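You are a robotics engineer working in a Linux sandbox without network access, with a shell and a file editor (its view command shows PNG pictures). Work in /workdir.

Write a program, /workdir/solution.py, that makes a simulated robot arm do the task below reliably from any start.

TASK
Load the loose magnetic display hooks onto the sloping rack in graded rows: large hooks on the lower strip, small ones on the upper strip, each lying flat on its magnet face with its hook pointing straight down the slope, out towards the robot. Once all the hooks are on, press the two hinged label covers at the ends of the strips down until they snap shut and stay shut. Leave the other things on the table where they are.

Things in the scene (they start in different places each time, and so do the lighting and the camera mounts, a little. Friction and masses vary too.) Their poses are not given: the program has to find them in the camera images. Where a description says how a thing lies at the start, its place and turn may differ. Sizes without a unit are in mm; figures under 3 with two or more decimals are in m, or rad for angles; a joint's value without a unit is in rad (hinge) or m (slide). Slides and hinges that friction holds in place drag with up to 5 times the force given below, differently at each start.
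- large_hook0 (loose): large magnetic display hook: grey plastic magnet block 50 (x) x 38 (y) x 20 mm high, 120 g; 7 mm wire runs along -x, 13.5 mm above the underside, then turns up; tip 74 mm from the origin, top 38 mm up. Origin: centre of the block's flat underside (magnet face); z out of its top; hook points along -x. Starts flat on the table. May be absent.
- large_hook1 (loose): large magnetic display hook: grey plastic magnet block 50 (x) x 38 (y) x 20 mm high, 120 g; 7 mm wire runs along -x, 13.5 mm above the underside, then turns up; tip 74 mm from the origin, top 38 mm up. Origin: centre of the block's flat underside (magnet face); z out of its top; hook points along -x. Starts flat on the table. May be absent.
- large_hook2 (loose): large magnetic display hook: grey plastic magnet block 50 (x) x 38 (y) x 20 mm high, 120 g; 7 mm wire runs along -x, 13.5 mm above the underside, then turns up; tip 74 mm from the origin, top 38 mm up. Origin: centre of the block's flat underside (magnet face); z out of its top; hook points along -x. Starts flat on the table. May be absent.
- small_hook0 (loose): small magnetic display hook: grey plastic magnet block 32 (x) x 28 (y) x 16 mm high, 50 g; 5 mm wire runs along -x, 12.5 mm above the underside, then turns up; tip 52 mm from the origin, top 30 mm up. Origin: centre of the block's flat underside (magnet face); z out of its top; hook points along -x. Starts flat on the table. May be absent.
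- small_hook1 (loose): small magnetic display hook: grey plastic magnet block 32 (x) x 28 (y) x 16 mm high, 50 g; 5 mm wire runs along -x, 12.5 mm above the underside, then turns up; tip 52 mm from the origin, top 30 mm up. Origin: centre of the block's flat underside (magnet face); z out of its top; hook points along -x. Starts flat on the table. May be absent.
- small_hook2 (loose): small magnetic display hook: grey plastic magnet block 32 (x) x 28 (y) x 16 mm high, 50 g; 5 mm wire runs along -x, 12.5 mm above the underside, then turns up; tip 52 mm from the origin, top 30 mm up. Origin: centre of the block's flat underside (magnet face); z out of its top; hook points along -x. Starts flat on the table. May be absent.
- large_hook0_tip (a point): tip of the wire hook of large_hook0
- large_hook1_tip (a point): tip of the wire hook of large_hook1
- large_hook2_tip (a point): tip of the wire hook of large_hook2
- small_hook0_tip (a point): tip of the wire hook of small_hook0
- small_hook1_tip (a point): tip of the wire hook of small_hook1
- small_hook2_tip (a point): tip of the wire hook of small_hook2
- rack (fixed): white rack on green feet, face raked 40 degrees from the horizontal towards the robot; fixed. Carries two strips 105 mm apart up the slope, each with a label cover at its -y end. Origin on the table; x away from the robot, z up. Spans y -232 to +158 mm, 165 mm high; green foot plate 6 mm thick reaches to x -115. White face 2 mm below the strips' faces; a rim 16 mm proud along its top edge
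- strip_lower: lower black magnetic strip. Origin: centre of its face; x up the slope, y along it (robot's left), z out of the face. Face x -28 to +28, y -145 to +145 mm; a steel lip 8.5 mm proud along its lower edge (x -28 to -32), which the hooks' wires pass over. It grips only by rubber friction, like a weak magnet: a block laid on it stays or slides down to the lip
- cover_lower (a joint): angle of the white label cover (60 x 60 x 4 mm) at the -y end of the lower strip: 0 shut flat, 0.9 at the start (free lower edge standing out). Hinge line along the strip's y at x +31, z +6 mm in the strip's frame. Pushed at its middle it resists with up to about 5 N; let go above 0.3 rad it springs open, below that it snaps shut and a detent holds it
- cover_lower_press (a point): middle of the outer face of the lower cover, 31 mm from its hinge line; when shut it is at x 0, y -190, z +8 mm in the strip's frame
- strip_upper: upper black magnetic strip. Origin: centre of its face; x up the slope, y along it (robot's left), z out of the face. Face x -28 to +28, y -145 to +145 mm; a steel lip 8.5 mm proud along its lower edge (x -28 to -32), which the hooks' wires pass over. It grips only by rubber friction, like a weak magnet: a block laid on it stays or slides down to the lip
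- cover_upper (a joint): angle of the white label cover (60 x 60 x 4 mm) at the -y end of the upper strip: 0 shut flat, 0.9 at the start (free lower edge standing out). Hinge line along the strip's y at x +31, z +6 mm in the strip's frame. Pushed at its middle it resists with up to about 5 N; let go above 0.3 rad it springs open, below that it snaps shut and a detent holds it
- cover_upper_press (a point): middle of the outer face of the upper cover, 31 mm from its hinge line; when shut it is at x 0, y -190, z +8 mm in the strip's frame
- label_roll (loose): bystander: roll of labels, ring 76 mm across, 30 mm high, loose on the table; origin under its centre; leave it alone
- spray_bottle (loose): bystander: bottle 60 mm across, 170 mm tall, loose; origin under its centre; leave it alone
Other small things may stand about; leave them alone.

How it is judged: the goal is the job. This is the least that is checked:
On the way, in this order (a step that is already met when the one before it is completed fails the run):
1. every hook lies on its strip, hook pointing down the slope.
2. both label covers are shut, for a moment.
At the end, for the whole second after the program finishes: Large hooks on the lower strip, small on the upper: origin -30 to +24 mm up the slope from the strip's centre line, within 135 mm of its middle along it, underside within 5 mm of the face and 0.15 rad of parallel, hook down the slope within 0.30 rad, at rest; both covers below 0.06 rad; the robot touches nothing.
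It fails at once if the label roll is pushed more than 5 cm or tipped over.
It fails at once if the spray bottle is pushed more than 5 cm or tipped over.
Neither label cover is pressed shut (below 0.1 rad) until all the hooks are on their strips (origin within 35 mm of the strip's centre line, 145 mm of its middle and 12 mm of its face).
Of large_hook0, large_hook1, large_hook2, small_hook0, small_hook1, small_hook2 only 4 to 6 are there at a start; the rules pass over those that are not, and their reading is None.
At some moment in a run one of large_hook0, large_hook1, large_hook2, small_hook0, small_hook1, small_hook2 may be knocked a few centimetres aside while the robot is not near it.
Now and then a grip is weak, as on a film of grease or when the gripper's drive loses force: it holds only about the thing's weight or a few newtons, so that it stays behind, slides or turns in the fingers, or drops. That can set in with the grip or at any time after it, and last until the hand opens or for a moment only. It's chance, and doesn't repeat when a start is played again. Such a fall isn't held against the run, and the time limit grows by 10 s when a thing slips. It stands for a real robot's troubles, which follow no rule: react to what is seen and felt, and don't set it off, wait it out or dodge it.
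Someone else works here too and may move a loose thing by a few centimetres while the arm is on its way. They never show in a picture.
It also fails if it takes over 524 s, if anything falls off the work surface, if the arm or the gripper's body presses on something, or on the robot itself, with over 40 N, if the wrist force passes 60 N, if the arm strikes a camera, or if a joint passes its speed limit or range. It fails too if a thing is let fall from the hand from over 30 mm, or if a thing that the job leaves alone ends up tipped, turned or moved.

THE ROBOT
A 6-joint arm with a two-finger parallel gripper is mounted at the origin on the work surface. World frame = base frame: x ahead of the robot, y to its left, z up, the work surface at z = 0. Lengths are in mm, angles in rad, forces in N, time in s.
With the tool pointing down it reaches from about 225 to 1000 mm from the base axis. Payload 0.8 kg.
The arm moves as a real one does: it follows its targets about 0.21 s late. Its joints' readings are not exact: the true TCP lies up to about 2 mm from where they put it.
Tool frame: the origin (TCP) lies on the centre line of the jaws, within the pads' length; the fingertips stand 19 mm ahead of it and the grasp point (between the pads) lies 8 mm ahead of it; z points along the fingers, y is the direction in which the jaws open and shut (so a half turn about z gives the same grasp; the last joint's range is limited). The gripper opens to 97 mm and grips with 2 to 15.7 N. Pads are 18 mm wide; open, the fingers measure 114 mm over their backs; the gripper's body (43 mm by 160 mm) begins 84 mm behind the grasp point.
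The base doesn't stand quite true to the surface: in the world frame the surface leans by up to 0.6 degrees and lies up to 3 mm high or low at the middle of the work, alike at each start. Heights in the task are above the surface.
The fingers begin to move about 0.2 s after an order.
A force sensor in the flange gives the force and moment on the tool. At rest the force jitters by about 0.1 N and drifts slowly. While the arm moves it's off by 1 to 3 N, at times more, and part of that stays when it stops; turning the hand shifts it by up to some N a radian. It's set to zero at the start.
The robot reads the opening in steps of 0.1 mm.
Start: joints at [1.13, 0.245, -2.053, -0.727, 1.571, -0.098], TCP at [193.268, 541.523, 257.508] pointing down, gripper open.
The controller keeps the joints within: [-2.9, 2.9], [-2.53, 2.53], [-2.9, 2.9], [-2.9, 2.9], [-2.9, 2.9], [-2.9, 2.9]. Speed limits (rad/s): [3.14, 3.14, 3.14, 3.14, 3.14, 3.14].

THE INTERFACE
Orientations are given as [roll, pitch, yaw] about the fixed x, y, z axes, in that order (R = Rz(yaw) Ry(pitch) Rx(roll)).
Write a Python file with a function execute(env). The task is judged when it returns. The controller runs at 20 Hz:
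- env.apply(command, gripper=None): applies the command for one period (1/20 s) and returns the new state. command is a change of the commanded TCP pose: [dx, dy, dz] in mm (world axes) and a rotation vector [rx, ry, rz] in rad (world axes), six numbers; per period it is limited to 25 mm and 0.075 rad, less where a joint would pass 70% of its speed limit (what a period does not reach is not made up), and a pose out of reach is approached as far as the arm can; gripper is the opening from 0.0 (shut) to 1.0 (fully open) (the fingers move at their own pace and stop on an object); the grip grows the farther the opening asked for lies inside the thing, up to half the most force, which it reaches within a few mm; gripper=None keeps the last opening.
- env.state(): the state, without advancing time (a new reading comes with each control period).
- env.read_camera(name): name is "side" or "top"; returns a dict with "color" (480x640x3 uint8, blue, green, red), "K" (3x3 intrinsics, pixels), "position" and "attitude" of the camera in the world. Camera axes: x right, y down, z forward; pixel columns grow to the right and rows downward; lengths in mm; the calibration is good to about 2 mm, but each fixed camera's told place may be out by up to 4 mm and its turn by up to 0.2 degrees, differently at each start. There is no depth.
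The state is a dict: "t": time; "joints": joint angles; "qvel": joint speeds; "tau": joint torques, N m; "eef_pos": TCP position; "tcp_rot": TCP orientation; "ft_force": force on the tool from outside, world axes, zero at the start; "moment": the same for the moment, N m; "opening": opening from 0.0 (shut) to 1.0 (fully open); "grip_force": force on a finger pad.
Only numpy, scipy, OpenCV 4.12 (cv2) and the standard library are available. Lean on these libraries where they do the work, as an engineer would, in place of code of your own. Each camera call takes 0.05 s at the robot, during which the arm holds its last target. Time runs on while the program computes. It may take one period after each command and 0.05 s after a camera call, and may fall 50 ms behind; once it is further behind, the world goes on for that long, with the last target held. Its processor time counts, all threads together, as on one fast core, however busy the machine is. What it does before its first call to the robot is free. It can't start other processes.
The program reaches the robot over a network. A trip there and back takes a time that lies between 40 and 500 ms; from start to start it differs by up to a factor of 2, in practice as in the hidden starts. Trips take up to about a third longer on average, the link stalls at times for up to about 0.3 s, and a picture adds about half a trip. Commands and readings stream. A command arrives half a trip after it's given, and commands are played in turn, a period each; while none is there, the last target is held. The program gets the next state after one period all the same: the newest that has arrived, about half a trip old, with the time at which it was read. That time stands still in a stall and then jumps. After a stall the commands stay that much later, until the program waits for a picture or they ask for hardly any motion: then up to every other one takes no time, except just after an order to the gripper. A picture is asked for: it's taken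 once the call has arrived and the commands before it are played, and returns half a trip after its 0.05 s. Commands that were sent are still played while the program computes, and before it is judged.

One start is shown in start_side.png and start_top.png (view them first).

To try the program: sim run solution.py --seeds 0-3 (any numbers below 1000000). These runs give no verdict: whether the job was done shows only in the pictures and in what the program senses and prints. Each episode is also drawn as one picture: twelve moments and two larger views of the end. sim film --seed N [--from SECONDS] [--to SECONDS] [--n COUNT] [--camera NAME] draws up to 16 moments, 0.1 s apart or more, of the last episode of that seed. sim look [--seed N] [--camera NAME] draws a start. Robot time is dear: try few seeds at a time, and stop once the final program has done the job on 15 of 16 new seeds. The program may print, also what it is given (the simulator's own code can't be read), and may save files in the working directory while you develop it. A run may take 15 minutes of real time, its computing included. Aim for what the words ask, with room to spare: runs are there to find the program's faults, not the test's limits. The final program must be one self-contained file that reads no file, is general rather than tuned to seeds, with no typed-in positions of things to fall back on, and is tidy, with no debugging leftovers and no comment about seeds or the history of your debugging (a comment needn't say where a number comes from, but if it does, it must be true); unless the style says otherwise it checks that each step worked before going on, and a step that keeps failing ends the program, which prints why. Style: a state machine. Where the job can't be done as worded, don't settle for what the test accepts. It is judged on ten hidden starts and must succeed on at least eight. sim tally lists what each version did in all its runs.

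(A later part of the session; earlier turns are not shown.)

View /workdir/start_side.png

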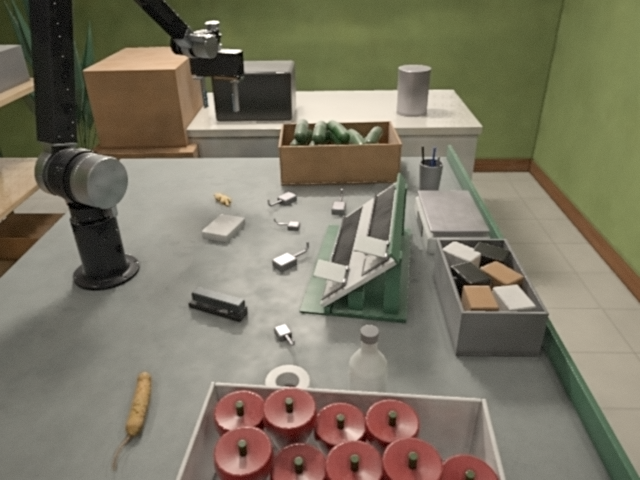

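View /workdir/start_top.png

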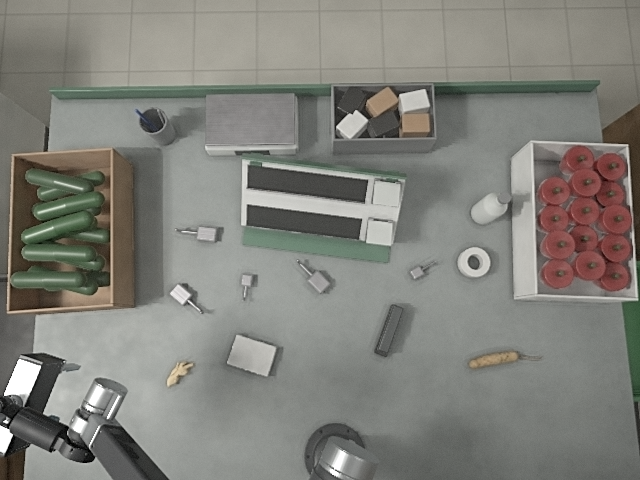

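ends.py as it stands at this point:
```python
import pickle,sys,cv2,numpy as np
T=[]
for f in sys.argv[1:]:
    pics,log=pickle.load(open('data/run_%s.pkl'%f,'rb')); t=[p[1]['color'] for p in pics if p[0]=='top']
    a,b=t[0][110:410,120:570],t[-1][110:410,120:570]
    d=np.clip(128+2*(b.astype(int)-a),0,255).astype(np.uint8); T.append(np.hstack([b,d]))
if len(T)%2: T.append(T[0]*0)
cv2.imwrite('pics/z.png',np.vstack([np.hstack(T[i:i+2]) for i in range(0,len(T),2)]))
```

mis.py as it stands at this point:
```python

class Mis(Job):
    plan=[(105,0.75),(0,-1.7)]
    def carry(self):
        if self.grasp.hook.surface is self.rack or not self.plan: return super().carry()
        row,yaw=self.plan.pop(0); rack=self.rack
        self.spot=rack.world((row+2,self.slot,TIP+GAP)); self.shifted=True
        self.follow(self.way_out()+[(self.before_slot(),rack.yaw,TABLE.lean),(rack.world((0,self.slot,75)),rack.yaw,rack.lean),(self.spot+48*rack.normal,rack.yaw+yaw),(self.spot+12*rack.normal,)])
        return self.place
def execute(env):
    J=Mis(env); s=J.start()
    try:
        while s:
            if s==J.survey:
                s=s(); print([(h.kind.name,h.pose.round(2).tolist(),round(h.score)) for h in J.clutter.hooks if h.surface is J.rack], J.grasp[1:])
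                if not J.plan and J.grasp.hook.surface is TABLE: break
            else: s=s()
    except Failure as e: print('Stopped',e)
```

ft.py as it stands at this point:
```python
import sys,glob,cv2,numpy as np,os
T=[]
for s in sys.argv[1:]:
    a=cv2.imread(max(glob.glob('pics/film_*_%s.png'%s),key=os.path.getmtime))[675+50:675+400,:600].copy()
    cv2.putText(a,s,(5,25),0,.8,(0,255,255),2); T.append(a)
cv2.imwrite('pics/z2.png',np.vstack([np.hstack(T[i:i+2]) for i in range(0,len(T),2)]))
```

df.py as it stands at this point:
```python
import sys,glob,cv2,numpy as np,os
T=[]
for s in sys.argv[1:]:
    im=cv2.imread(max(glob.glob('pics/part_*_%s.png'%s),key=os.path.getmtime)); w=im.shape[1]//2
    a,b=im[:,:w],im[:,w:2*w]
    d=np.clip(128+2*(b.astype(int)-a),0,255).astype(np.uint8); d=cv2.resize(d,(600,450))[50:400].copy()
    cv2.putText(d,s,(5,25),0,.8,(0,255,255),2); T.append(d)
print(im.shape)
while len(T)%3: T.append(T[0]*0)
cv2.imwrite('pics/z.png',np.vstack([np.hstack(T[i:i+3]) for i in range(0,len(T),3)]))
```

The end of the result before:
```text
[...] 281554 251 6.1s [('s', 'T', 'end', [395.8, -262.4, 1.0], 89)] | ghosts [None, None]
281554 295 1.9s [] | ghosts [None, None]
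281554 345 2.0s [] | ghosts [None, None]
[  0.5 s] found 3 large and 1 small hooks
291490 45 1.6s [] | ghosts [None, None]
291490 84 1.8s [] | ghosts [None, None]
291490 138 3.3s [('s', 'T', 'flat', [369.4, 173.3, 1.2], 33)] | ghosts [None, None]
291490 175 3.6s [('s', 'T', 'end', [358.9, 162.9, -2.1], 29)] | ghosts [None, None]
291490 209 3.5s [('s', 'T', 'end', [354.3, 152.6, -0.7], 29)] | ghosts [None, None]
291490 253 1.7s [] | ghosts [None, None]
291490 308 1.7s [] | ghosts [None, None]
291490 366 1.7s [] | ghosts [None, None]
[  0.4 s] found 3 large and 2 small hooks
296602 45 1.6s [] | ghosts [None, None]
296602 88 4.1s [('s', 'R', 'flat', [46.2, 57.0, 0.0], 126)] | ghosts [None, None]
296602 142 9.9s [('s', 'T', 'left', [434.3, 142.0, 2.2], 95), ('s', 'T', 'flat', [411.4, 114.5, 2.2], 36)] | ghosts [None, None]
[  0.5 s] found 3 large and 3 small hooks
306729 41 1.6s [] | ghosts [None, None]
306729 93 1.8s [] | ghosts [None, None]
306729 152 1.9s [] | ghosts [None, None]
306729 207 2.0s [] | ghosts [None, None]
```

```bash
cd /workdir && sed -i 's/plan=\[(105,0.75),(0,-1.7)\]/plan=[(105,0.75),(42,-0.9)]/; s/, J.grasp\[1:\])/)/' mis.py && cat solution.py mis.py wrap.py > t.py; sim run t.py --seeds 103,106; sim tally | tail -2; python3 ends.py 296602 283090
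```

View /workdir/pics/z.png

```text
seed 103: ran (186.31 s, 13.72 s of it while the program computed)
  peaks (forces smoothed over 0.04 s; joint_speed as a share of its limit): {'wrist_N': 33.06, 'joint_speed': 0.62}; upsets: ['small_hook1 knocked at 25.0 s']
  printed:
    [  0.8 s] found 3 large and 2 small hooks
    [  0.8 s] hooks in place: 0, to do: 5
    []
    [ 39.4 s] laid a small hook on its strip
    [ 43.4 s] hooks in place: 0, to do: 5
    [('small', [93.37, 54.1, 0.54], 880)]
    [ 81.8 s] laid a small hook on its strip
    [ 85.8 s] hooks in place: 1, to do: 4
    [('small', [89.82, 56.75, 0.01], 830)]
    [131.9 s] laid a small hook on its strip
    [137.2 s] hooks in place: 1, to do: 4
    [('small', [89.76, 56.76, 0.01], 824), ('small', [-11.68, -13.53, -0.03], 583)]
    [177.2 s] laid a small hook on its strip
    [181.4 s] hooks in place: 2, to do: 3
    [('small', [92.37, -23.6, 0.02], 971), ('small', [89.84, 56.86, 0.0], 834)]
    /workdir/data/run_296602.pkl
seed 106: ran (186.5 s, 13.03 s of it while the program computed)
  peaks (forces smoothed over 0.04 s; joint_speed as a share of its limit): {'wrist_N': 37.55, 'joint_speed': 0.58}; upsets: ['large_hook1 knocked at 48.1 s']
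  printed:
    [  1.4 s] found 3 large and 2 small hooks
    [  1.4 s] hooks in place: 0, to do: 5
    []
    [ 42.3 s] laid a small hook on its strip
    [ 46.6 s] hooks in place: 0, to do: 5
    [('small', [97.49, 56.29, 0.67], 1074)]
    [ 89.4 s] laid a small hook on its strip
    [ 93.6 s] hooks in place: 1, to do: 4
    [('small', [92.95, 57.06, 0.03], 1010)]
    [128.5 s] laid a small hook on its strip
    [133.7 s] hooks in place: 1, to do: 4
    [('small', [92.84, 56.94, 0.02], 995), ('small', [-7.4, -17.62, -0.64], 1027)]
    [177.2 s] laid a small hook on its strip
    [181.6 s] hooks in place: 2, to do: 3
    [('small', [93.02, -22.98, 0.03], 1059), ('small', [92.84, 57.03, 0.03], 990)]
    /workdir/data/run_283090.pkl
seed 103 drawn, picture: /workdir/pics/film_88_103.png
seed 106 drawn, picture: /workdir/pics/film_88_106.png
2 run
version 14, t.py: 2 runs, on seeds 103,106; peak wrist force 38 N, highest fall 3 mm, largest shift of a thing to be left alone 0 mm
The program as it stands hasn't run.
```

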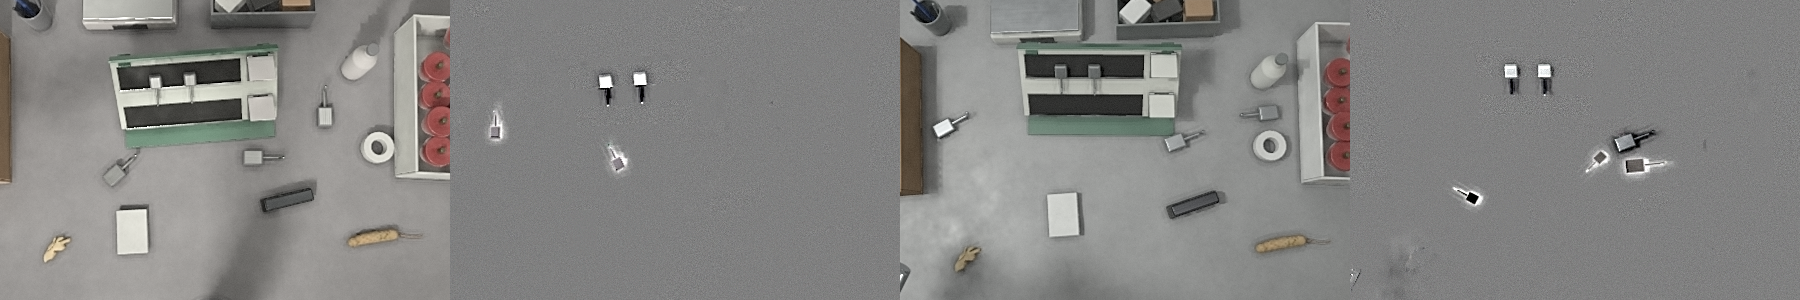

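```bash
cd /workdir && cat p_job.py; python3 - <<'E'
import ast,re
s=open('solution.py').read(); t=ast.parse(s)
names=[n.name for n in ast.walk(t) if isinstance(n,(ast.FunctionDef,ast.ClassDef))]+[x.id for n in ast.walk(t) if isinstance(n,ast.Name) and isinstance(n.ctx,ast.Store) for x in [n]]
print({n for n in names if len(re.findall(r'\b'+n+r'\b',s))<2})
for f in ast.walk(t):
    if isinstance(f,ast.FunctionDef):
        st={n.id for n in ast.walk(f) if isinstance(n,ast.Name) and isinstance(n.ctx,ast.Store)}|{a.arg for a in f.args.args}
        ld={n.id for n in ast.walk(f) if isinstance(n,ast.Name) and isinstance(n.ctx,ast.Load)}
        if st-ld-{'_','self'}: print(f.name,st-ld-{'_'})
E
```

```text

# ======================================= Planning =======================================

def finger_points(along, across, opening):
    """Points under both fingers, with the hand set off from the block's centre."""
    pad = grid(np.linspace(-PAD_WIDTH / 2, PAD_WIDTH / 2, 5), (0, FINGER_THICKNESS), [0])
    pad[:, 1] += opening / 2
    return np.r_[pad, pad * (1, -1, 1)] + (along, across, 0)


def grasp_options(hook):
    """Ways to take a block, as (twist, along, width, gaps on each side, handicap).

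    The usual grip is across the block. Where that has no room, a flat hook is taken end to end,
    beside its wire, to be set down in a freer place.
    """
    length, width, height = hook.size
    reach = max(length / 2 - 12, 0) if hook.attitude in ("flat", "left", "right") else 0
    gaps = (4, 6, 9, 14, 20, 28, 38, 48) if height < width else (4, 6, 9, 14)
    for along, *sides in itertools.product((0, reach / 2, -reach / 2, reach, -reach), gaps, gaps):
        yield 0.0, along, width, sides, 0.0
    if hook.attitude == "flat" and hook.surface is TABLE:
        beside = (hook.kind.wire + PAD_WIDTH) / 2 + 3.5
        gaps = [gap for gap in gaps if gap < 0.65 * length]
        for along, *sides in itertools.product((beside, -beside), gaps, gaps):
            yield np.pi / 2, along, length, sides, 1.5


def plan_grasp(hook, clutter, blocked):
    """The grasp with the most room for the fingers and the gripper's body, shunning blocked ones."""
    room = clutter.room(hook.surface, hook)
    body = grid(*(np.linspace(-size / 2, size / 2, int(size / 8)) for size in BODY), [0])
    options = []
    for twist, along, width, (left, right), handicap in grasp_options(hook):
        frame, opening, across = hook.pose + (0, 0, twist), width + left + right, (left - right) / 2
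        if opening > FULL_OPENING:
            continue
        spot = hook.surface.world(lay((along, across, TIP), frame)[0])
        clearance = room(lay(finger_points(along, across, opening), frame)).min()
        headroom = clutter.headroom(hook.surface.world(lay(body + (along, across, 0), frame))).min()
        cost = (handicap + 0.04 * abs(along) + 0.008 * (left + right)
                + 3 * (np.exp(-left / 2.5) + np.exp(-right / 2.5))
                + 3 * np.exp(-max(clearance, 0) / 3.5) + 0.3 * max(0, -clearance)
                + 0.04 * max(0, 20 - headroom) + 0.5 * max(0, 10 - headroom)
                + 3 * sum(old.twist == twist and np.linalg.norm(old.spot - spot) < 10 for old in blocked))
        options.append(Grasp(hook, twist, along, across, width, opening, spot, clearance, headroom, cost))
    return min(options, key=lambda grasp: grasp.cost)


def space_needed(grasp):
    """Points under a held hook and the fingers that open to let it go."""
    kind = grasp.hook.kind
    return np.r_[skin(kind)[0][::9], wire_line(kind), finger_points(grasp.along, 0, kind.width + RELEASE)]


def plan_slot(grasp, rack, clutter):
    """A free place along the hook's strip, one of its evenly spaced slots if possible."""
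    kind = grasp.hook.kind
    slots = np.r_[kind.slots, np.arange(-110, 116, 5)]
    poses = grid([kind.row + kind.seat], slots, [0])
    room = clutter.room(rack, grasp.hook)(lay(space_needed(grasp), poses)).min(1)
    return slots[np.minimum(room, 8).argmax()]


def plan_set_down(grasp, grip_height, twist, rack, clutter):
    """Hand pose (TCP, yaw, lean) at which to let a held hook go on the table, in a free place.

    twist is the hand's yaw from the hook's. The hand leans so that the hook falls towards lying
    flat, and the hook ends turned so that the wrist can take it to the rack.
    """
    hook = grasp.hook
    grip = lay((grasp.along, 0, TIP + grip_height), (0, 0, grasp.twist))[0]
    tilt = Rotation.from_rotvec(RIGHTING[hook.attitude])
    held = tilt.apply(hook.rest(hook.body()) - grip)
    poses = grid(np.arange(260, 560, 12), np.arange(-360, 361, 12), np.arange(0, 2 * np.pi, np.pi / 16))
    poses = poses[(np.hypot(poses[:, 0], poses[:, 1]) > 320)
                  & (rack_coordinates(rack, poses)[:, 0] < CORRIDOR + 10)]
    positions = poses * (1, 1, 0) - (0, 0, held[:, 2].min())
    leans = lay(tilt.as_rotvec(), poses * (0, 0, 1))
    yaws = first_joint(poses.T) - wrap(wrist_angle(poses.T, poses[:, 2] + twist))
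    q4, q5, q6, wrist_height = wrist_joints(positions, hand_rotation(yaws, leans))
    usable = ((q4 > -2.6) & (np.abs(q5 - np.pi / 2) < 1.1) & (np.abs(q6) < 2.5) & (wrist_height > 100)
              & (np.abs(wrist_angle(poses.T, yaws)) < 2.5))
    poses, positions, yaws, leans = poses[usable], positions[usable], yaws[usable], leans[usable]

    def now_and_next(points):
        """Points of the hand as it lets go, and as it will take the hook across its block."""
        return tilt.apply(lay(points, grid([0], [0], np.unique((grasp.twist, 0)))).reshape(-1, 3))

    room = clutter.room(TABLE, hook)
    pivot = held[held[:, 2].argmin()]
    fall = Rotation.from_rotvec(np.sign(RIGHTING[hook.attitude]) * (np.pi / 2 - tilt.magnitude()))
    sweep = np.r_[held[::9], held[-14:]]
    sweep = np.r_[sweep, fall.apply(sweep - pivot) + pivot]
    fingers = now_and_next(finger_points(0, 0, grasp.width + RELEASE) - (0, 0, TIP))
    free = room(lay(np.r_[sweep, fingers], poses)).min(1)
    hand = now_and_next(np.r_[grid((-22, 22), np.linspace(-80, 80, 5), (76, 130)),
                              grid((-45, 45), (-45, 45), (HAND - 30, HAND + 45))])
    low = hand[hand[:, 2] + positions[0, 2] < HOVER + 5]
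    hand = lay(hand, poses)
    turned = np.abs(wrap(poses[:, 2] - hook.pose[2] - hook.surface.yaw))
    table_margin, rack_margin = (25, 95) if tilt.magnitude() else (16, 30)
    cost = (np.linalg.norm(positions - hook.centre, axis=1) + 20 * turned
            + 30 * np.maximum(0, table_margin - free)
            + 20 * np.maximum(0, 10 - room(lay(low, poses)).min(1, initial=10))
            + 20 * np.maximum(0, 35 - clutter.headroom(hand).min(1))
            + 20 * np.maximum(0, rack_margin + rack_coordinates(rack, hand)[..., 0].max(1))
            + 500 * (np.abs(wrap(wrist_angle(poses.T, poses[:, 2]))) > WRIST_RANGE - 0.35))
    best = cost.argmin()
    return positions[best], yaws[best], leans[best]


# ===================================== State machine ====================================

class Job:
    """Each state is a method that returns the next state, or None when the job is done.

    start -> survey
    survey -> reach -> descend -> grip -> lift -> carry -> place -> withdraw -> survey
    lift -> inspect -> carry or set_down        a hook that may have tumbled
    lift -> set_down -> withdraw                a hook that must be moved, turned or righted first
    any state that holds a hook -> lost -> withdraw
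    survey -> check_covers -> press -> withdraw, until check_covers finds both shut
    """

    def __init__(self, env):
        self.env = env
        self.setbacks = Counter()
        self.total = Counter()      # hooks of each kind
        self.remaining = 0          # hooks that should still be waiting for their place
        self.fallen = False         # whether a hook has fallen, and so may lie any way up
        self.blocked = []           # grasps in which the fingers did not get to the block
        self.open_covers = None     # side picture from before the covers were pressed
        self.doubted = None         # where a hook last seemed to have been moved from

    def run(self):
        state = self.start
        while state:
            state = state()

    def report(self, text):
        print(f"[{self.arm.time:5.1f} s] {text}")

    def setback(self, what, limit=5):
        """Note a failed step, and give up on one that keeps failing."""
        self.report(what)
        self.setbacks[what] += 1
        if self.setbacks[what] >= limit:
            raise Failure(f"{what}, {limit} times")

    def look(self, camera):
        return View(self.env.read_camera(camera), self.shifts[camera])

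    def find_hooks(self, top, bottle):
        """All hooks that can be found: on the rack, flat on the table, and then in any attitude."""
        hooks = find_rack_hooks(top, self.first[0], self.rack)
        flat = find_table_hooks(top, self.rack, bottle)
        for hook in flat:
            hook.disturbed = stayed_put(self.first[0], top, hook) < 0.9
        hooks += [hook for hook in flat if not hook.disturbed]
        for hook in flat:
            if (hook.disturbed and Counter(h.kind for h in hooks)[hook.kind] < self.total[hook.kind]
                    and all(np.linalg.norm(hook.centre - old.hook.centre) > 15 for old in self.blocked)):
                hooks.append(hook)
        for kind in (self.total - Counter(hook.kind for hook in hooks)).elements():
            stray = find_stray_hook(kind, (top, self.side), self.first, self.rack, hooks)
            hooks += [stray] if stray else []
        return hooks

    def follow(self, legs):
        """Carry the hook through poses; False as soon as it is gone."""
        return all(self.arm.move(*leg, speed=250, proceed=self.arm.holding) for leg in legs)

    def before_slot(self):
        """The place in the corridor from which the held hook goes up to its slot."""
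        return self.level.world((CORRIDOR, self.slot, TIP + self.grip_height + HOVER))

    def way_out(self):
        """Legs that bring a lifted hook to the corridor in front of the rack."""
        arm, level = self.arm, self.level
        x, y, _ = level.local(arm.position)
        if x < CORRIDOR + 20:
            return []
        clear = level.world((CORRIDOR, y, TIP + self.grip_height + HOVER))
        wrist = np.clip(wrist_angle(clear, arm.yaw), -2.7, 2.7)
        return [(clear, first_joint(clear) - wrist, TABLE.lean)]

    def start(self):
        """Register both cameras, find the rack and count the hooks."""
        top, side = self.env.read_camera("top"), self.env.read_camera("side")
        self.arm = Arm(self.env)
        self.parking = self.arm.position, self.arm.yaw, TABLE.lean
        self.shifts = {"top": camera_shift(View(top))}
        top = View(top, self.shifts["top"])
        self.rack = find_rack(top)
        self.level = Surface(self.rack.origin * (1, 1, 0), self.rack.yaw)
        hooks = find_table_hooks(top, self.rack, find_bottle(top, View(side), self.rack))
        if not hooks:
            raise Failure("no hook is to be seen")
        self.total, self.remaining = Counter(hook.kind for hook in hooks), len(hooks)
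        self.shifts["side"] = side_shift(View(side), hooks)
        self.first = top, View(side, self.shifts["side"])
        self.report(f"found {self.total[LARGE]} large and {self.total[SMALL]} small hooks")
        return self.survey

    def withdraw(self):
        """Leave along the tool's axis and park out of the cameras' way."""
        arm = self.arm
        if arm.lean.any():
            height = self.rack.local(arm.position)[2] - TIP
            arm.move(arm.position + max(0, HOVER - height) * self.rack.normal)
        arm.move(np.r_[arm.position[:2], max(arm.position[2], TRAVEL_HEIGHT)], speed=300)
        arm.move(*self.parking, speed=500, swing=True)
        arm.settle()
        return self.survey

    def survey(self):
        """Account for every hook, and choose what to do next."""
        top, self.side, rack = self.look("top"), self.look("side"), self.rack
        bottle = find_bottle(top, self.side, rack)
        hooks = self.find_hooks(top, bottle)
        self.clutter = Clutter(top, rack, bottle, hooks)
        todo = [hook for hook in hooks if hook.surface is TABLE or not is_seated(hook)]
        self.report(f"hooks in place: {len(hooks) - len(todo)}, to do: {len(todo)}")
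        self.fallen |= len(todo) > self.remaining or any(hook.attitude != "flat" for hook in todo)
        self.remaining = len(todo)
        if todo:
            self.grasp = min((plan_grasp(hook, self.clutter, self.blocked) for hook in todo),
                             key=lambda g: g.cost + 0.5 * (g.hook.kind is LARGE) - (g.hook.surface is rack))
            self.slot = plan_slot(self.grasp, rack, self.clutter)
            return self.reach
        if self.total - Counter(hook.kind for hook in hooks):
            self.setback("a hook is nowhere to be seen", 2)
            return self.survey
        return self.check_covers

    def reach(self):
        """Hover over the hook, turned half round if the wrist's range demands it, and look again."""
        arm, grasp, hook = self.arm, self.grasp, self.grasp.hook
        surface = hook.surface
        hover = grasp.spot + (60 + hook.rest(hook.body())[:, 2].max()) * surface.normal
        wrist = wrap(wrist_angle(hover, hook.pose[2] + surface.yaw + grasp.twist))
        limit = np.pi / 2 if grasp.twist else WRIST_RANGE if surface is TABLE else WRIST_RANGE - 0.35
        flip = np.pi if abs(wrist) > limit else 0.0
        self.twist, yaw = grasp.twist + flip, first_joint(hover) - wrap(wrist + flip)
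        arm.step(opening=grasp.opening)
        arm.move(np.r_[hover[:2], max(hover[2], TRAVEL_HEIGHT)], yaw, surface.lean, speed=500, swing=True)
        arm.move(hover, speed=250)
        arm.settle()
        self.sure = stayed_put(self.side, self.look("side"), hook) > 0.75
        if not self.sure and (self.doubted is None or np.linalg.norm(self.doubted - hook.centre) > 3):
            self.doubted = hook.centre
            self.setback("the hook seems to have been moved", 8)
            return self.withdraw
        return self.descend

    def descend(self):
        """Lower the fingers beside the block, from higher up and more gently where it is tight."""
        arm, grasp, hook = self.arm, self.grasp, self.grasp.hook
        spot, normal = grasp.spot, hook.surface.normal
        wary = grasp.clearance < 6 or grasp.headroom < 15 or not self.sure or (self.fallen and hook.disturbed)
        start = max(hook.size[2] + 5, HOVER * wary, (HOVER + 10) * (grasp.headroom < 15))
        arm.move(spot + start * normal, speed=150)
        lead = 0.8 * LEAD if wary else LEAD
        if hook.attitude in ("flat", "back"):
            contact = arm.feel(spot - 10 * normal, 4, GAP, lead)
            height = np.inf if contact is None else (contact - spot) @ normal
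            self.grip_height, arrived = GAP, height < 11
            if arrived and height > 4:
                # A finger stands on a lip or the rack's foot, so the hook will hang lower.
                self.grip_height = height + 1
                arm.move(arm.position - (GAP - 1) * normal)
        else:
            self.grip_height = hook.size[2] / 2
            arrived = arm.feel(spot + self.grip_height * normal, 4, GAP, lead) is None
        if not arrived:
            self.setback("the fingers did not get down beside the block")
            self.blocked.append(grasp)
            return self.withdraw
        return self.grip

    def grip(self):
        """Close on the block, and check its width and the strength of the grip."""
        arm, hook = self.arm, self.grasp.hook
        arm.grip()
        self.width = arm.opening
        self.as_seen = abs(self.width - self.grasp.width) < 4
        if not (self.as_seen or hook.surface is self.rack and arm.holding()):
            self.setback("the fingers did not close on the block")
            self.blocked.append(self.grasp)
            arm.open(max(self.grasp.opening, self.width + 4))
            return self.withdraw
        if arm.state["grip_force"] < FIRM:
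            self.setback("the grip is weak", 12)
            arm.open(self.width + RELEASE / 2)
            return self.grip
        return self.lift

    def lift(self):
        """Raise the hook, and decide whether it can go straight to the rack."""
        grasp, hook = self.grasp, self.grasp.hook
        height = HOVER + (40 if grasp.twist or grasp.headroom < 40 else 0)
        if not self.follow([(self.arm.position + height * hook.surface.normal,)]):
            return self.lost
        if hook.attitude not in ("flat", "back") or grasp.twist or not self.as_seen:
            return self.set_down
        if self.fallen and hook.disturbed and (hook.surface is TABLE or hook.attitude == "back"):
            return self.inspect
        return self.set_down if self.twist else self.carry

    def lost(self):
        """The fingers are empty: go and find the hook again."""
        self.setback("the hook slipped from the fingers", 8)
        self.fallen = True
        self.arm.open(self.width + RELEASE)
        return self.withdraw

    def inspect(self):
        """Show a hook that may have tumbled to the side camera, to see which way up it is."""
        arm, rack, hook = self.arm, self.rack, self.grasp.hook
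        front, yaw = self.before_slot(), rack.yaw
        if not self.follow(self.way_out() + [(front, yaw, TABLE.lean)]):
            return self.lost
        arm.settle()
        picture = self.look("side")
        if not arm.holding():
            return self.lost
        yaw -= self.twist
        pose = (*lay((-self.grasp.along, 0, 0), (*front[:2], yaw))[0, :2], yaw)
        upside_down = held_upside_down(self.side, picture, hook.kind, pose, HOVER)
        hook.set_attitude("back" if upside_down else "flat")
        return self.set_down if upside_down or self.twist else self.carry

    def set_down(self):
        """Put the hook on the table, turned or tipped so that it is easier to take next time."""
        arm, hook, up = self.arm, self.grasp.hook, TABLE.normal
        spot, yaw, lean = plan_set_down(self.grasp, self.grip_height, self.twist, self.rack, self.clutter)
        above = spot + (HOVER + 10) * up
        if not self.follow(self.way_out() + [(above, yaw, TABLE.lean), (above, yaw, lean)]):
            return self.lost
        arm.settle()
        if not self.follow([(spot + (14 if self.as_seen else HOVER) * up,)]):
            return self.lost
        contact = arm.feel(spot - 25 * up, 4, 1.5, proceed=arm.holding)
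        if not arm.holding():
            return self.lost
        if contact is None:
            raise Failure("felt no table under the hook")
        arm.open(self.width + (7 if hook.attitude in ("left", "right") else RELEASE))
        arm.move(arm.position + 55 * Rotation.from_rotvec(lean).apply(up), speed=60)
        arm.move(arm.position + 90 * up, lean=TABLE.lean)
        self.setback(f"a {hook.kind.name} hook had to be set down again", 7)
        return self.withdraw

    def carry(self):
        """Take the hook along the front of the rack and up the slope to its place."""
        rack, grasp, kind = self.rack, self.grasp, self.grasp.hook.kind
        slot, height = self.slot, TIP + self.grip_height
        self.spot = rack.world((kind.row + kind.seat + grasp.along, slot, height))
        lane = grid(np.arange(-30, kind.row, 5), slot + np.arange(-25, 26, 5), [0])
        clear = self.clutter.room(rack, grasp.hook)(lane).min() > 5
        legs = self.way_out() + [(self.before_slot(), rack.yaw, TABLE.lean)]
        legs.append((rack.world((0, slot, height + (20 if clear else HOVER))), rack.yaw, rack.lean))
        if not clear:
            legs.append((self.spot + HOVER * rack.normal,))
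        legs.append((self.spot + 12 * rack.normal,))
        self.shifted = False
        return self.place if self.follow(legs) else self.lost

    def place(self):
        """Press the magnet face onto the strip and let go."""
        arm, rack, kind = self.arm, self.rack, self.grasp.hook.kind
        contact = arm.feel(self.spot - 12 * rack.normal, 6, 1.5, proceed=arm.holding)
        if not arm.holding():
            return self.lost
        if contact is None:
            raise Failure("felt no strip under the hook")
        height = (contact - self.spot) @ rack.normal
        if height > 5 and not self.shifted:
            self.report("early contact, perhaps with the lip: trying further up the strip")
            self.shifted, self.spot = True, self.spot + 10 * rack.axes[:, 0]
            legs = [(arm.position + 5 * rack.normal,), (self.spot + (height + 4) * rack.normal,)]
            return self.place if self.follow(legs) else self.lost
        if not arm.open(self.width + RELEASE):
            raise Failure("the fingers do not open")
        self.report(f"laid a {kind.name} hook on its strip")
        self.remaining -= 1
        return self.withdraw

    def check_covers(self):
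        """A cover is still open if the side picture shows no change where it stood out."""
        self.open_covers = self.open_covers or self.side
        self.rows = [kind.row for kind in reversed(KINDS)
                     if cover_change(self.open_covers, self.side, self.rack, kind.row) < 0.12]
        if not self.rows:
            self.report("done: every hook is on its strip and both covers are shut")
            return None
        if self.side is not self.open_covers:
            self.setback("a cover is still open", 3)
        return self.press

    def press(self):
        """Push the open covers down to their stops with the shut fingers."""
        arm, rack = self.arm, self.rack

        def over(row, x, z):
            return rack.world((row + x, COVER_Y, TIP + z))

        arm.step(opening=0)
        arm.move(np.r_[over(self.rows[0], 20, 75)[:2], TRAVEL_HEIGHT + 40], rack.yaw - np.pi / 2,
                 0.9 * rack.lean, speed=500, swing=True)
        for row in self.rows:
            arm.move(over(row, 20, 75))
            arm.move(over(row, 17, 48))
            arm.move(over(row, 3, COVER_FACE + 8), speed=40)
            contact = arm.feel(over(row, 3, 0), 10, 3)
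            if contact is None or abs(rack.local(contact)[2] - TIP - COVER_FACE) > 5:
                self.setback("a cover did not stop where it should", 4)
            else:
                self.report("pressed a cover down")
            arm.move(over(row, 3, 75))
        return self.withdraw


def execute(env):
    try:
        Job(env).run()
    except Failure as reason:
        print(f"Stopped: {reason}")
{'execute'}
```

```bash
cd /workdir && md5sum solution.py && cat > chk.sh <<'E'
for s in "$@"; do sim film --seed $s --n 2 --camera top >/dev/null; done
python3 - "$@" <<'P'
import sys,glob,cv2,numpy as np,os
T=[]
for s in sys.argv[1:]:
    im=cv2.imread(max(glob.glob('pics/film_*_%s.png'%s),key=os.path.getmtime))
    a=cv2.resize(im[675+70:675+260,160:440],None,fx=2.2,fy=2.2,interpolation=2)
    b=cv2.resize(im[675+150:675+340,600+240:600+430],None,fx=2.2,fy=2.2,interpolation=2)
    p=cv2.imread(max(glob.glob('pics/part_*_%s.png'%s),key=os.path.getmtime)); x,y=p[:,:600],p[:,600:1200]
    d=np.clip(128+2*(y.astype(int)-x),0,255).astype(np.uint8)
    cv2.putText(a,s,(5,25),0,.8,(0,255,255),2); T.append(np.hstack([a,b,y[16:434,90:510],d[16:434,90:510]]))
cv2.imwrite('pics/z.png',np.vstack(T))
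P
sim tally | tail -1
E
sim run solution.py --seeds 200-203 | tee f1.txt | grep -v "laid a\|hooks in place\|drawn"; sh chk.sh 200 201 202 203
```

View /workdir/pics/z.png

```text
7c76dbf3c97a0638e3d5df0dae1a7281  solution.py
seed 200: ran (256.67 s, 20.43 s of it while the program computed)
  peaks (forces smoothed over 0.04 s; joint_speed as a share of its limit): {'wrist_N': 40.49, 'joint_speed': 0.56}
  printed:
    [  1.0 s] found 3 large and 3 small hooks
    [169.4 s] the grip is weak
    [236.5 s] pressed a cover down
    [245.6 s] pressed a cover down
    [251.9 s] done: every hook is on its strip and both covers are shut
seed 201: ran (393.08 s, 29.07 s of it while the program computed)
  peaks (forces smoothed over 0.04 s; joint_speed as a share of its limit): {'wrist_N': 38.73, 'joint_speed': 0.55}; upsets: ['small_hook0 knocked at 11.5 s']
  printed:
    [  1.1 s] found 3 large and 3 small hooks
    [ 26.3 s] the fingers did not close on the block
    [147.9 s] a small hook had to be set down again
    [308.4 s] a large hook had to be set down again
    [335.9 s] the grip is weak
    [371.5 s] pressed a cover down
    [381.4 s] pressed a cover down
    [387.8 s] done: every hook is on its strip and both covers are shut
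seed 202: ran (254.9 s, 17.39 s of it while the program computed)
  peaks (forces smoothed over 0.04 s; joint_speed as a share of its limit): {'wrist_N': 37.09, 'joint_speed': 0.56}; upsets: ['large_hook2 knocked at 36.0 s']
  printed:
    [  1.3 s] found 1 large and 3 small hooks
    [ 25.5 s] the grip is weak
    [ 84.3 s] a small hook had to be set down again
    [233.5 s] pressed a cover down
    [243.6 s] pressed a cover down
    [249.8 s] done: every hook is on its strip and both covers are shut
seed 203: ran (352.09 s, 25.46 s of it while the program computed)
  peaks (forces smoothed over 0.04 s; joint_speed as a share of its limit): {'wrist_N': 36.9, 'joint_speed': 0.57}; upsets: ['small_hook2 knocked at 38.0 s', 'large_hook0 was moved 23 mm at 64.1 s']
  printed:
    [  0.9 s] found 3 large and 3 small hooks
    [ 36.9 s] a small hook had to be set down again
    [142.5 s] the hook slipped from the fingers
    [332.0 s] pressed a cover down
    [340.9 s] pressed a cover down
    [347.1 s] done: every hook is on its strip and both covers are shut
4 run
version 15, solution.py as it stands: 4 runs, on seeds 200-203; peak wrist force 40 N, highest fall 25 mm, largest shift of a thing to be left alone 0 mm
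```

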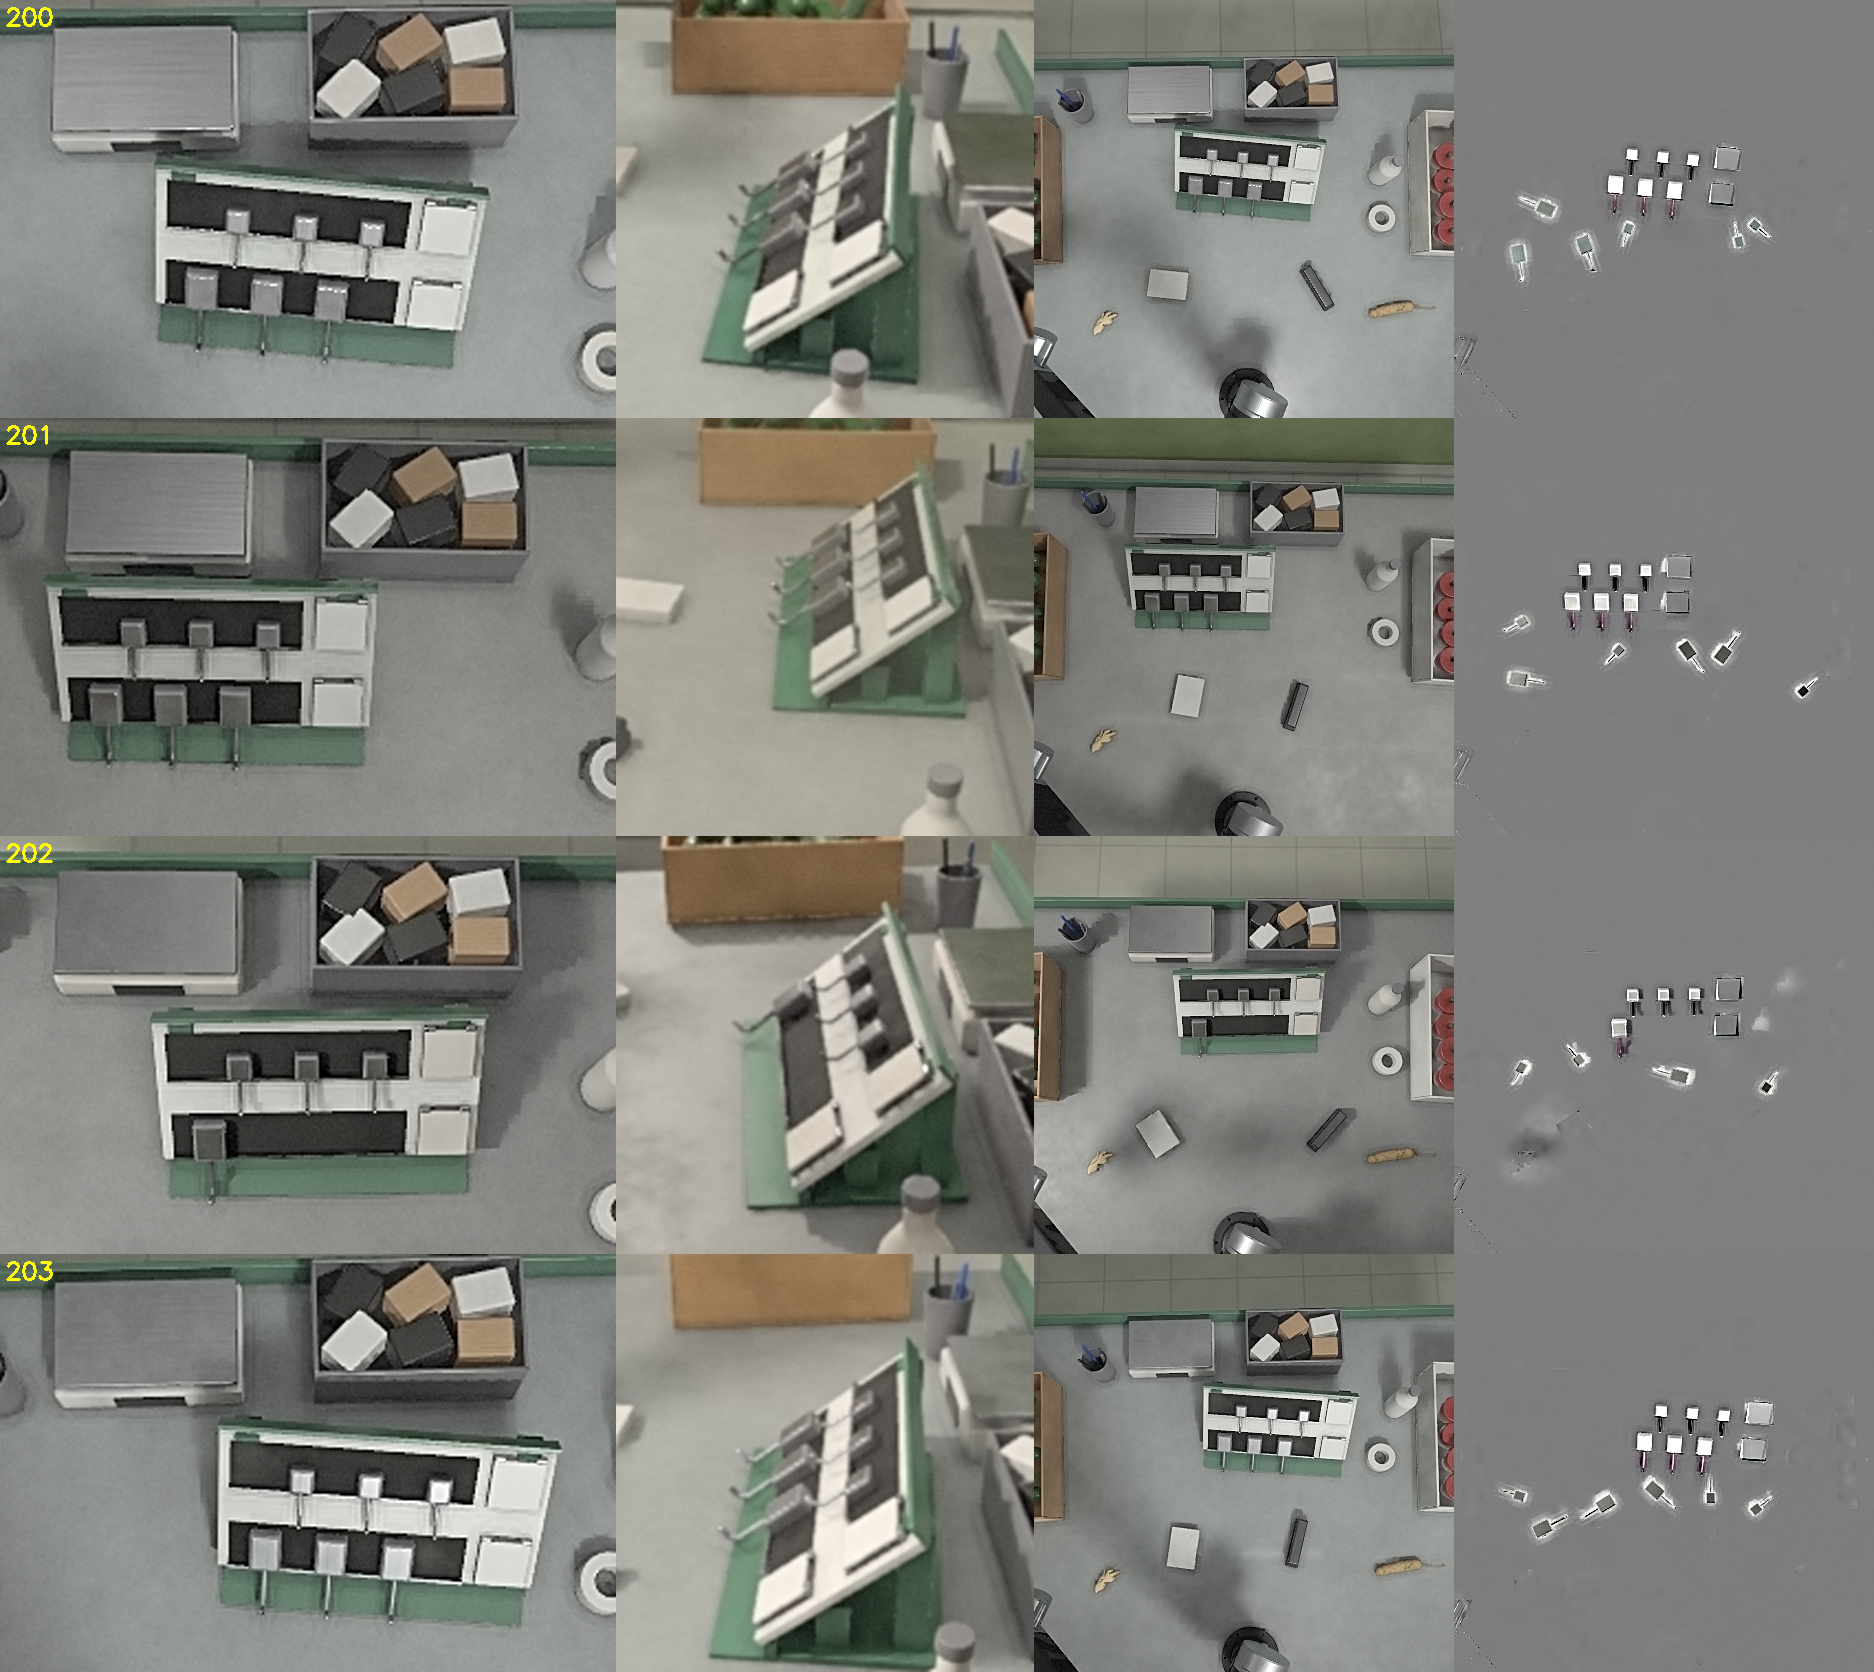

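```bash
cd /workdir && sim run solution.py --seeds 204-207 | tee f2.txt | grep -v "laid a\|hooks in place\|drawn"; sh chk.sh 204 205 206 207
```

View /workdir/pics/z.png

```text
seed 204: ran (270.5 s, 20.35 s of it while the program computed)
  peaks (forces smoothed over 0.04 s; joint_speed as a share of its limit): {'wrist_N': 35.96, 'joint_speed': 0.57}; upsets: ['large_hook0 knocked at 25.5 s']
  printed:
    [  1.0 s] found 2 large and 3 small hooks
    [ 75.7 s] a small hook had to be set down again
    [249.9 s] pressed a cover down
    [259.2 s] pressed a cover down
    [265.6 s] done: every hook is on its strip and both covers are shut
seed 205: ran (270.19 s, 20.32 s of it while the program computed)
  peaks (forces smoothed over 0.04 s; joint_speed as a share of its limit): {'wrist_N': 37.55, 'joint_speed': 0.56}; upsets: ['large_hook0 was moved 21 mm at 9.2 s', 'large_hook0 knocked at 14.4 s']
  printed:
    [  1.0 s] found 3 large and 3 small hooks
    [250.0 s] pressed a cover down
    [259.1 s] pressed a cover down
    [265.2 s] done: every hook is on its strip and both covers are shut
seed 206: ran (278.97 s, 16.87 s of it while the program computed)
  peaks (forces smoothed over 0.04 s; joint_speed as a share of its limit): {'wrist_N': 31.98, 'joint_speed': 0.6}; upsets: ['large_hook0 was moved 22 mm at 10.6 s', 'small_hook1 knocked at 64.0 s']
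  printed:
    [  1.4 s] found 1 large and 3 small hooks
    [256.2 s] pressed a cover down
    [267.1 s] pressed a cover down
    [273.5 s] done: every hook is on its strip and both covers are shut
seed 207: ran (212.86 s, 17.2 s of it while the program computed)
  peaks (forces smoothed over 0.04 s; joint_speed as a share of its limit): {'wrist_N': 33.67, 'joint_speed': 0.56}; upsets: ['large_hook1 was moved 16 mm at 12.6 s', 'small_hook0 knocked at 49.2 s']
  printed:
    [  1.1 s] found 2 large and 2 small hooks
    [ 51.8 s] the hook seems to have been moved
    [192.0 s] pressed a cover down
    [201.7 s] pressed a cover down
    [207.8 s] done: every hook is on its strip and both covers are shut
4 run
version 15, solution.py as it stands: 8 runs, on seeds 200-207; peak wrist force 40 N, highest fall 25 mm, largest shift of a thing to be left alone 0 mm
```

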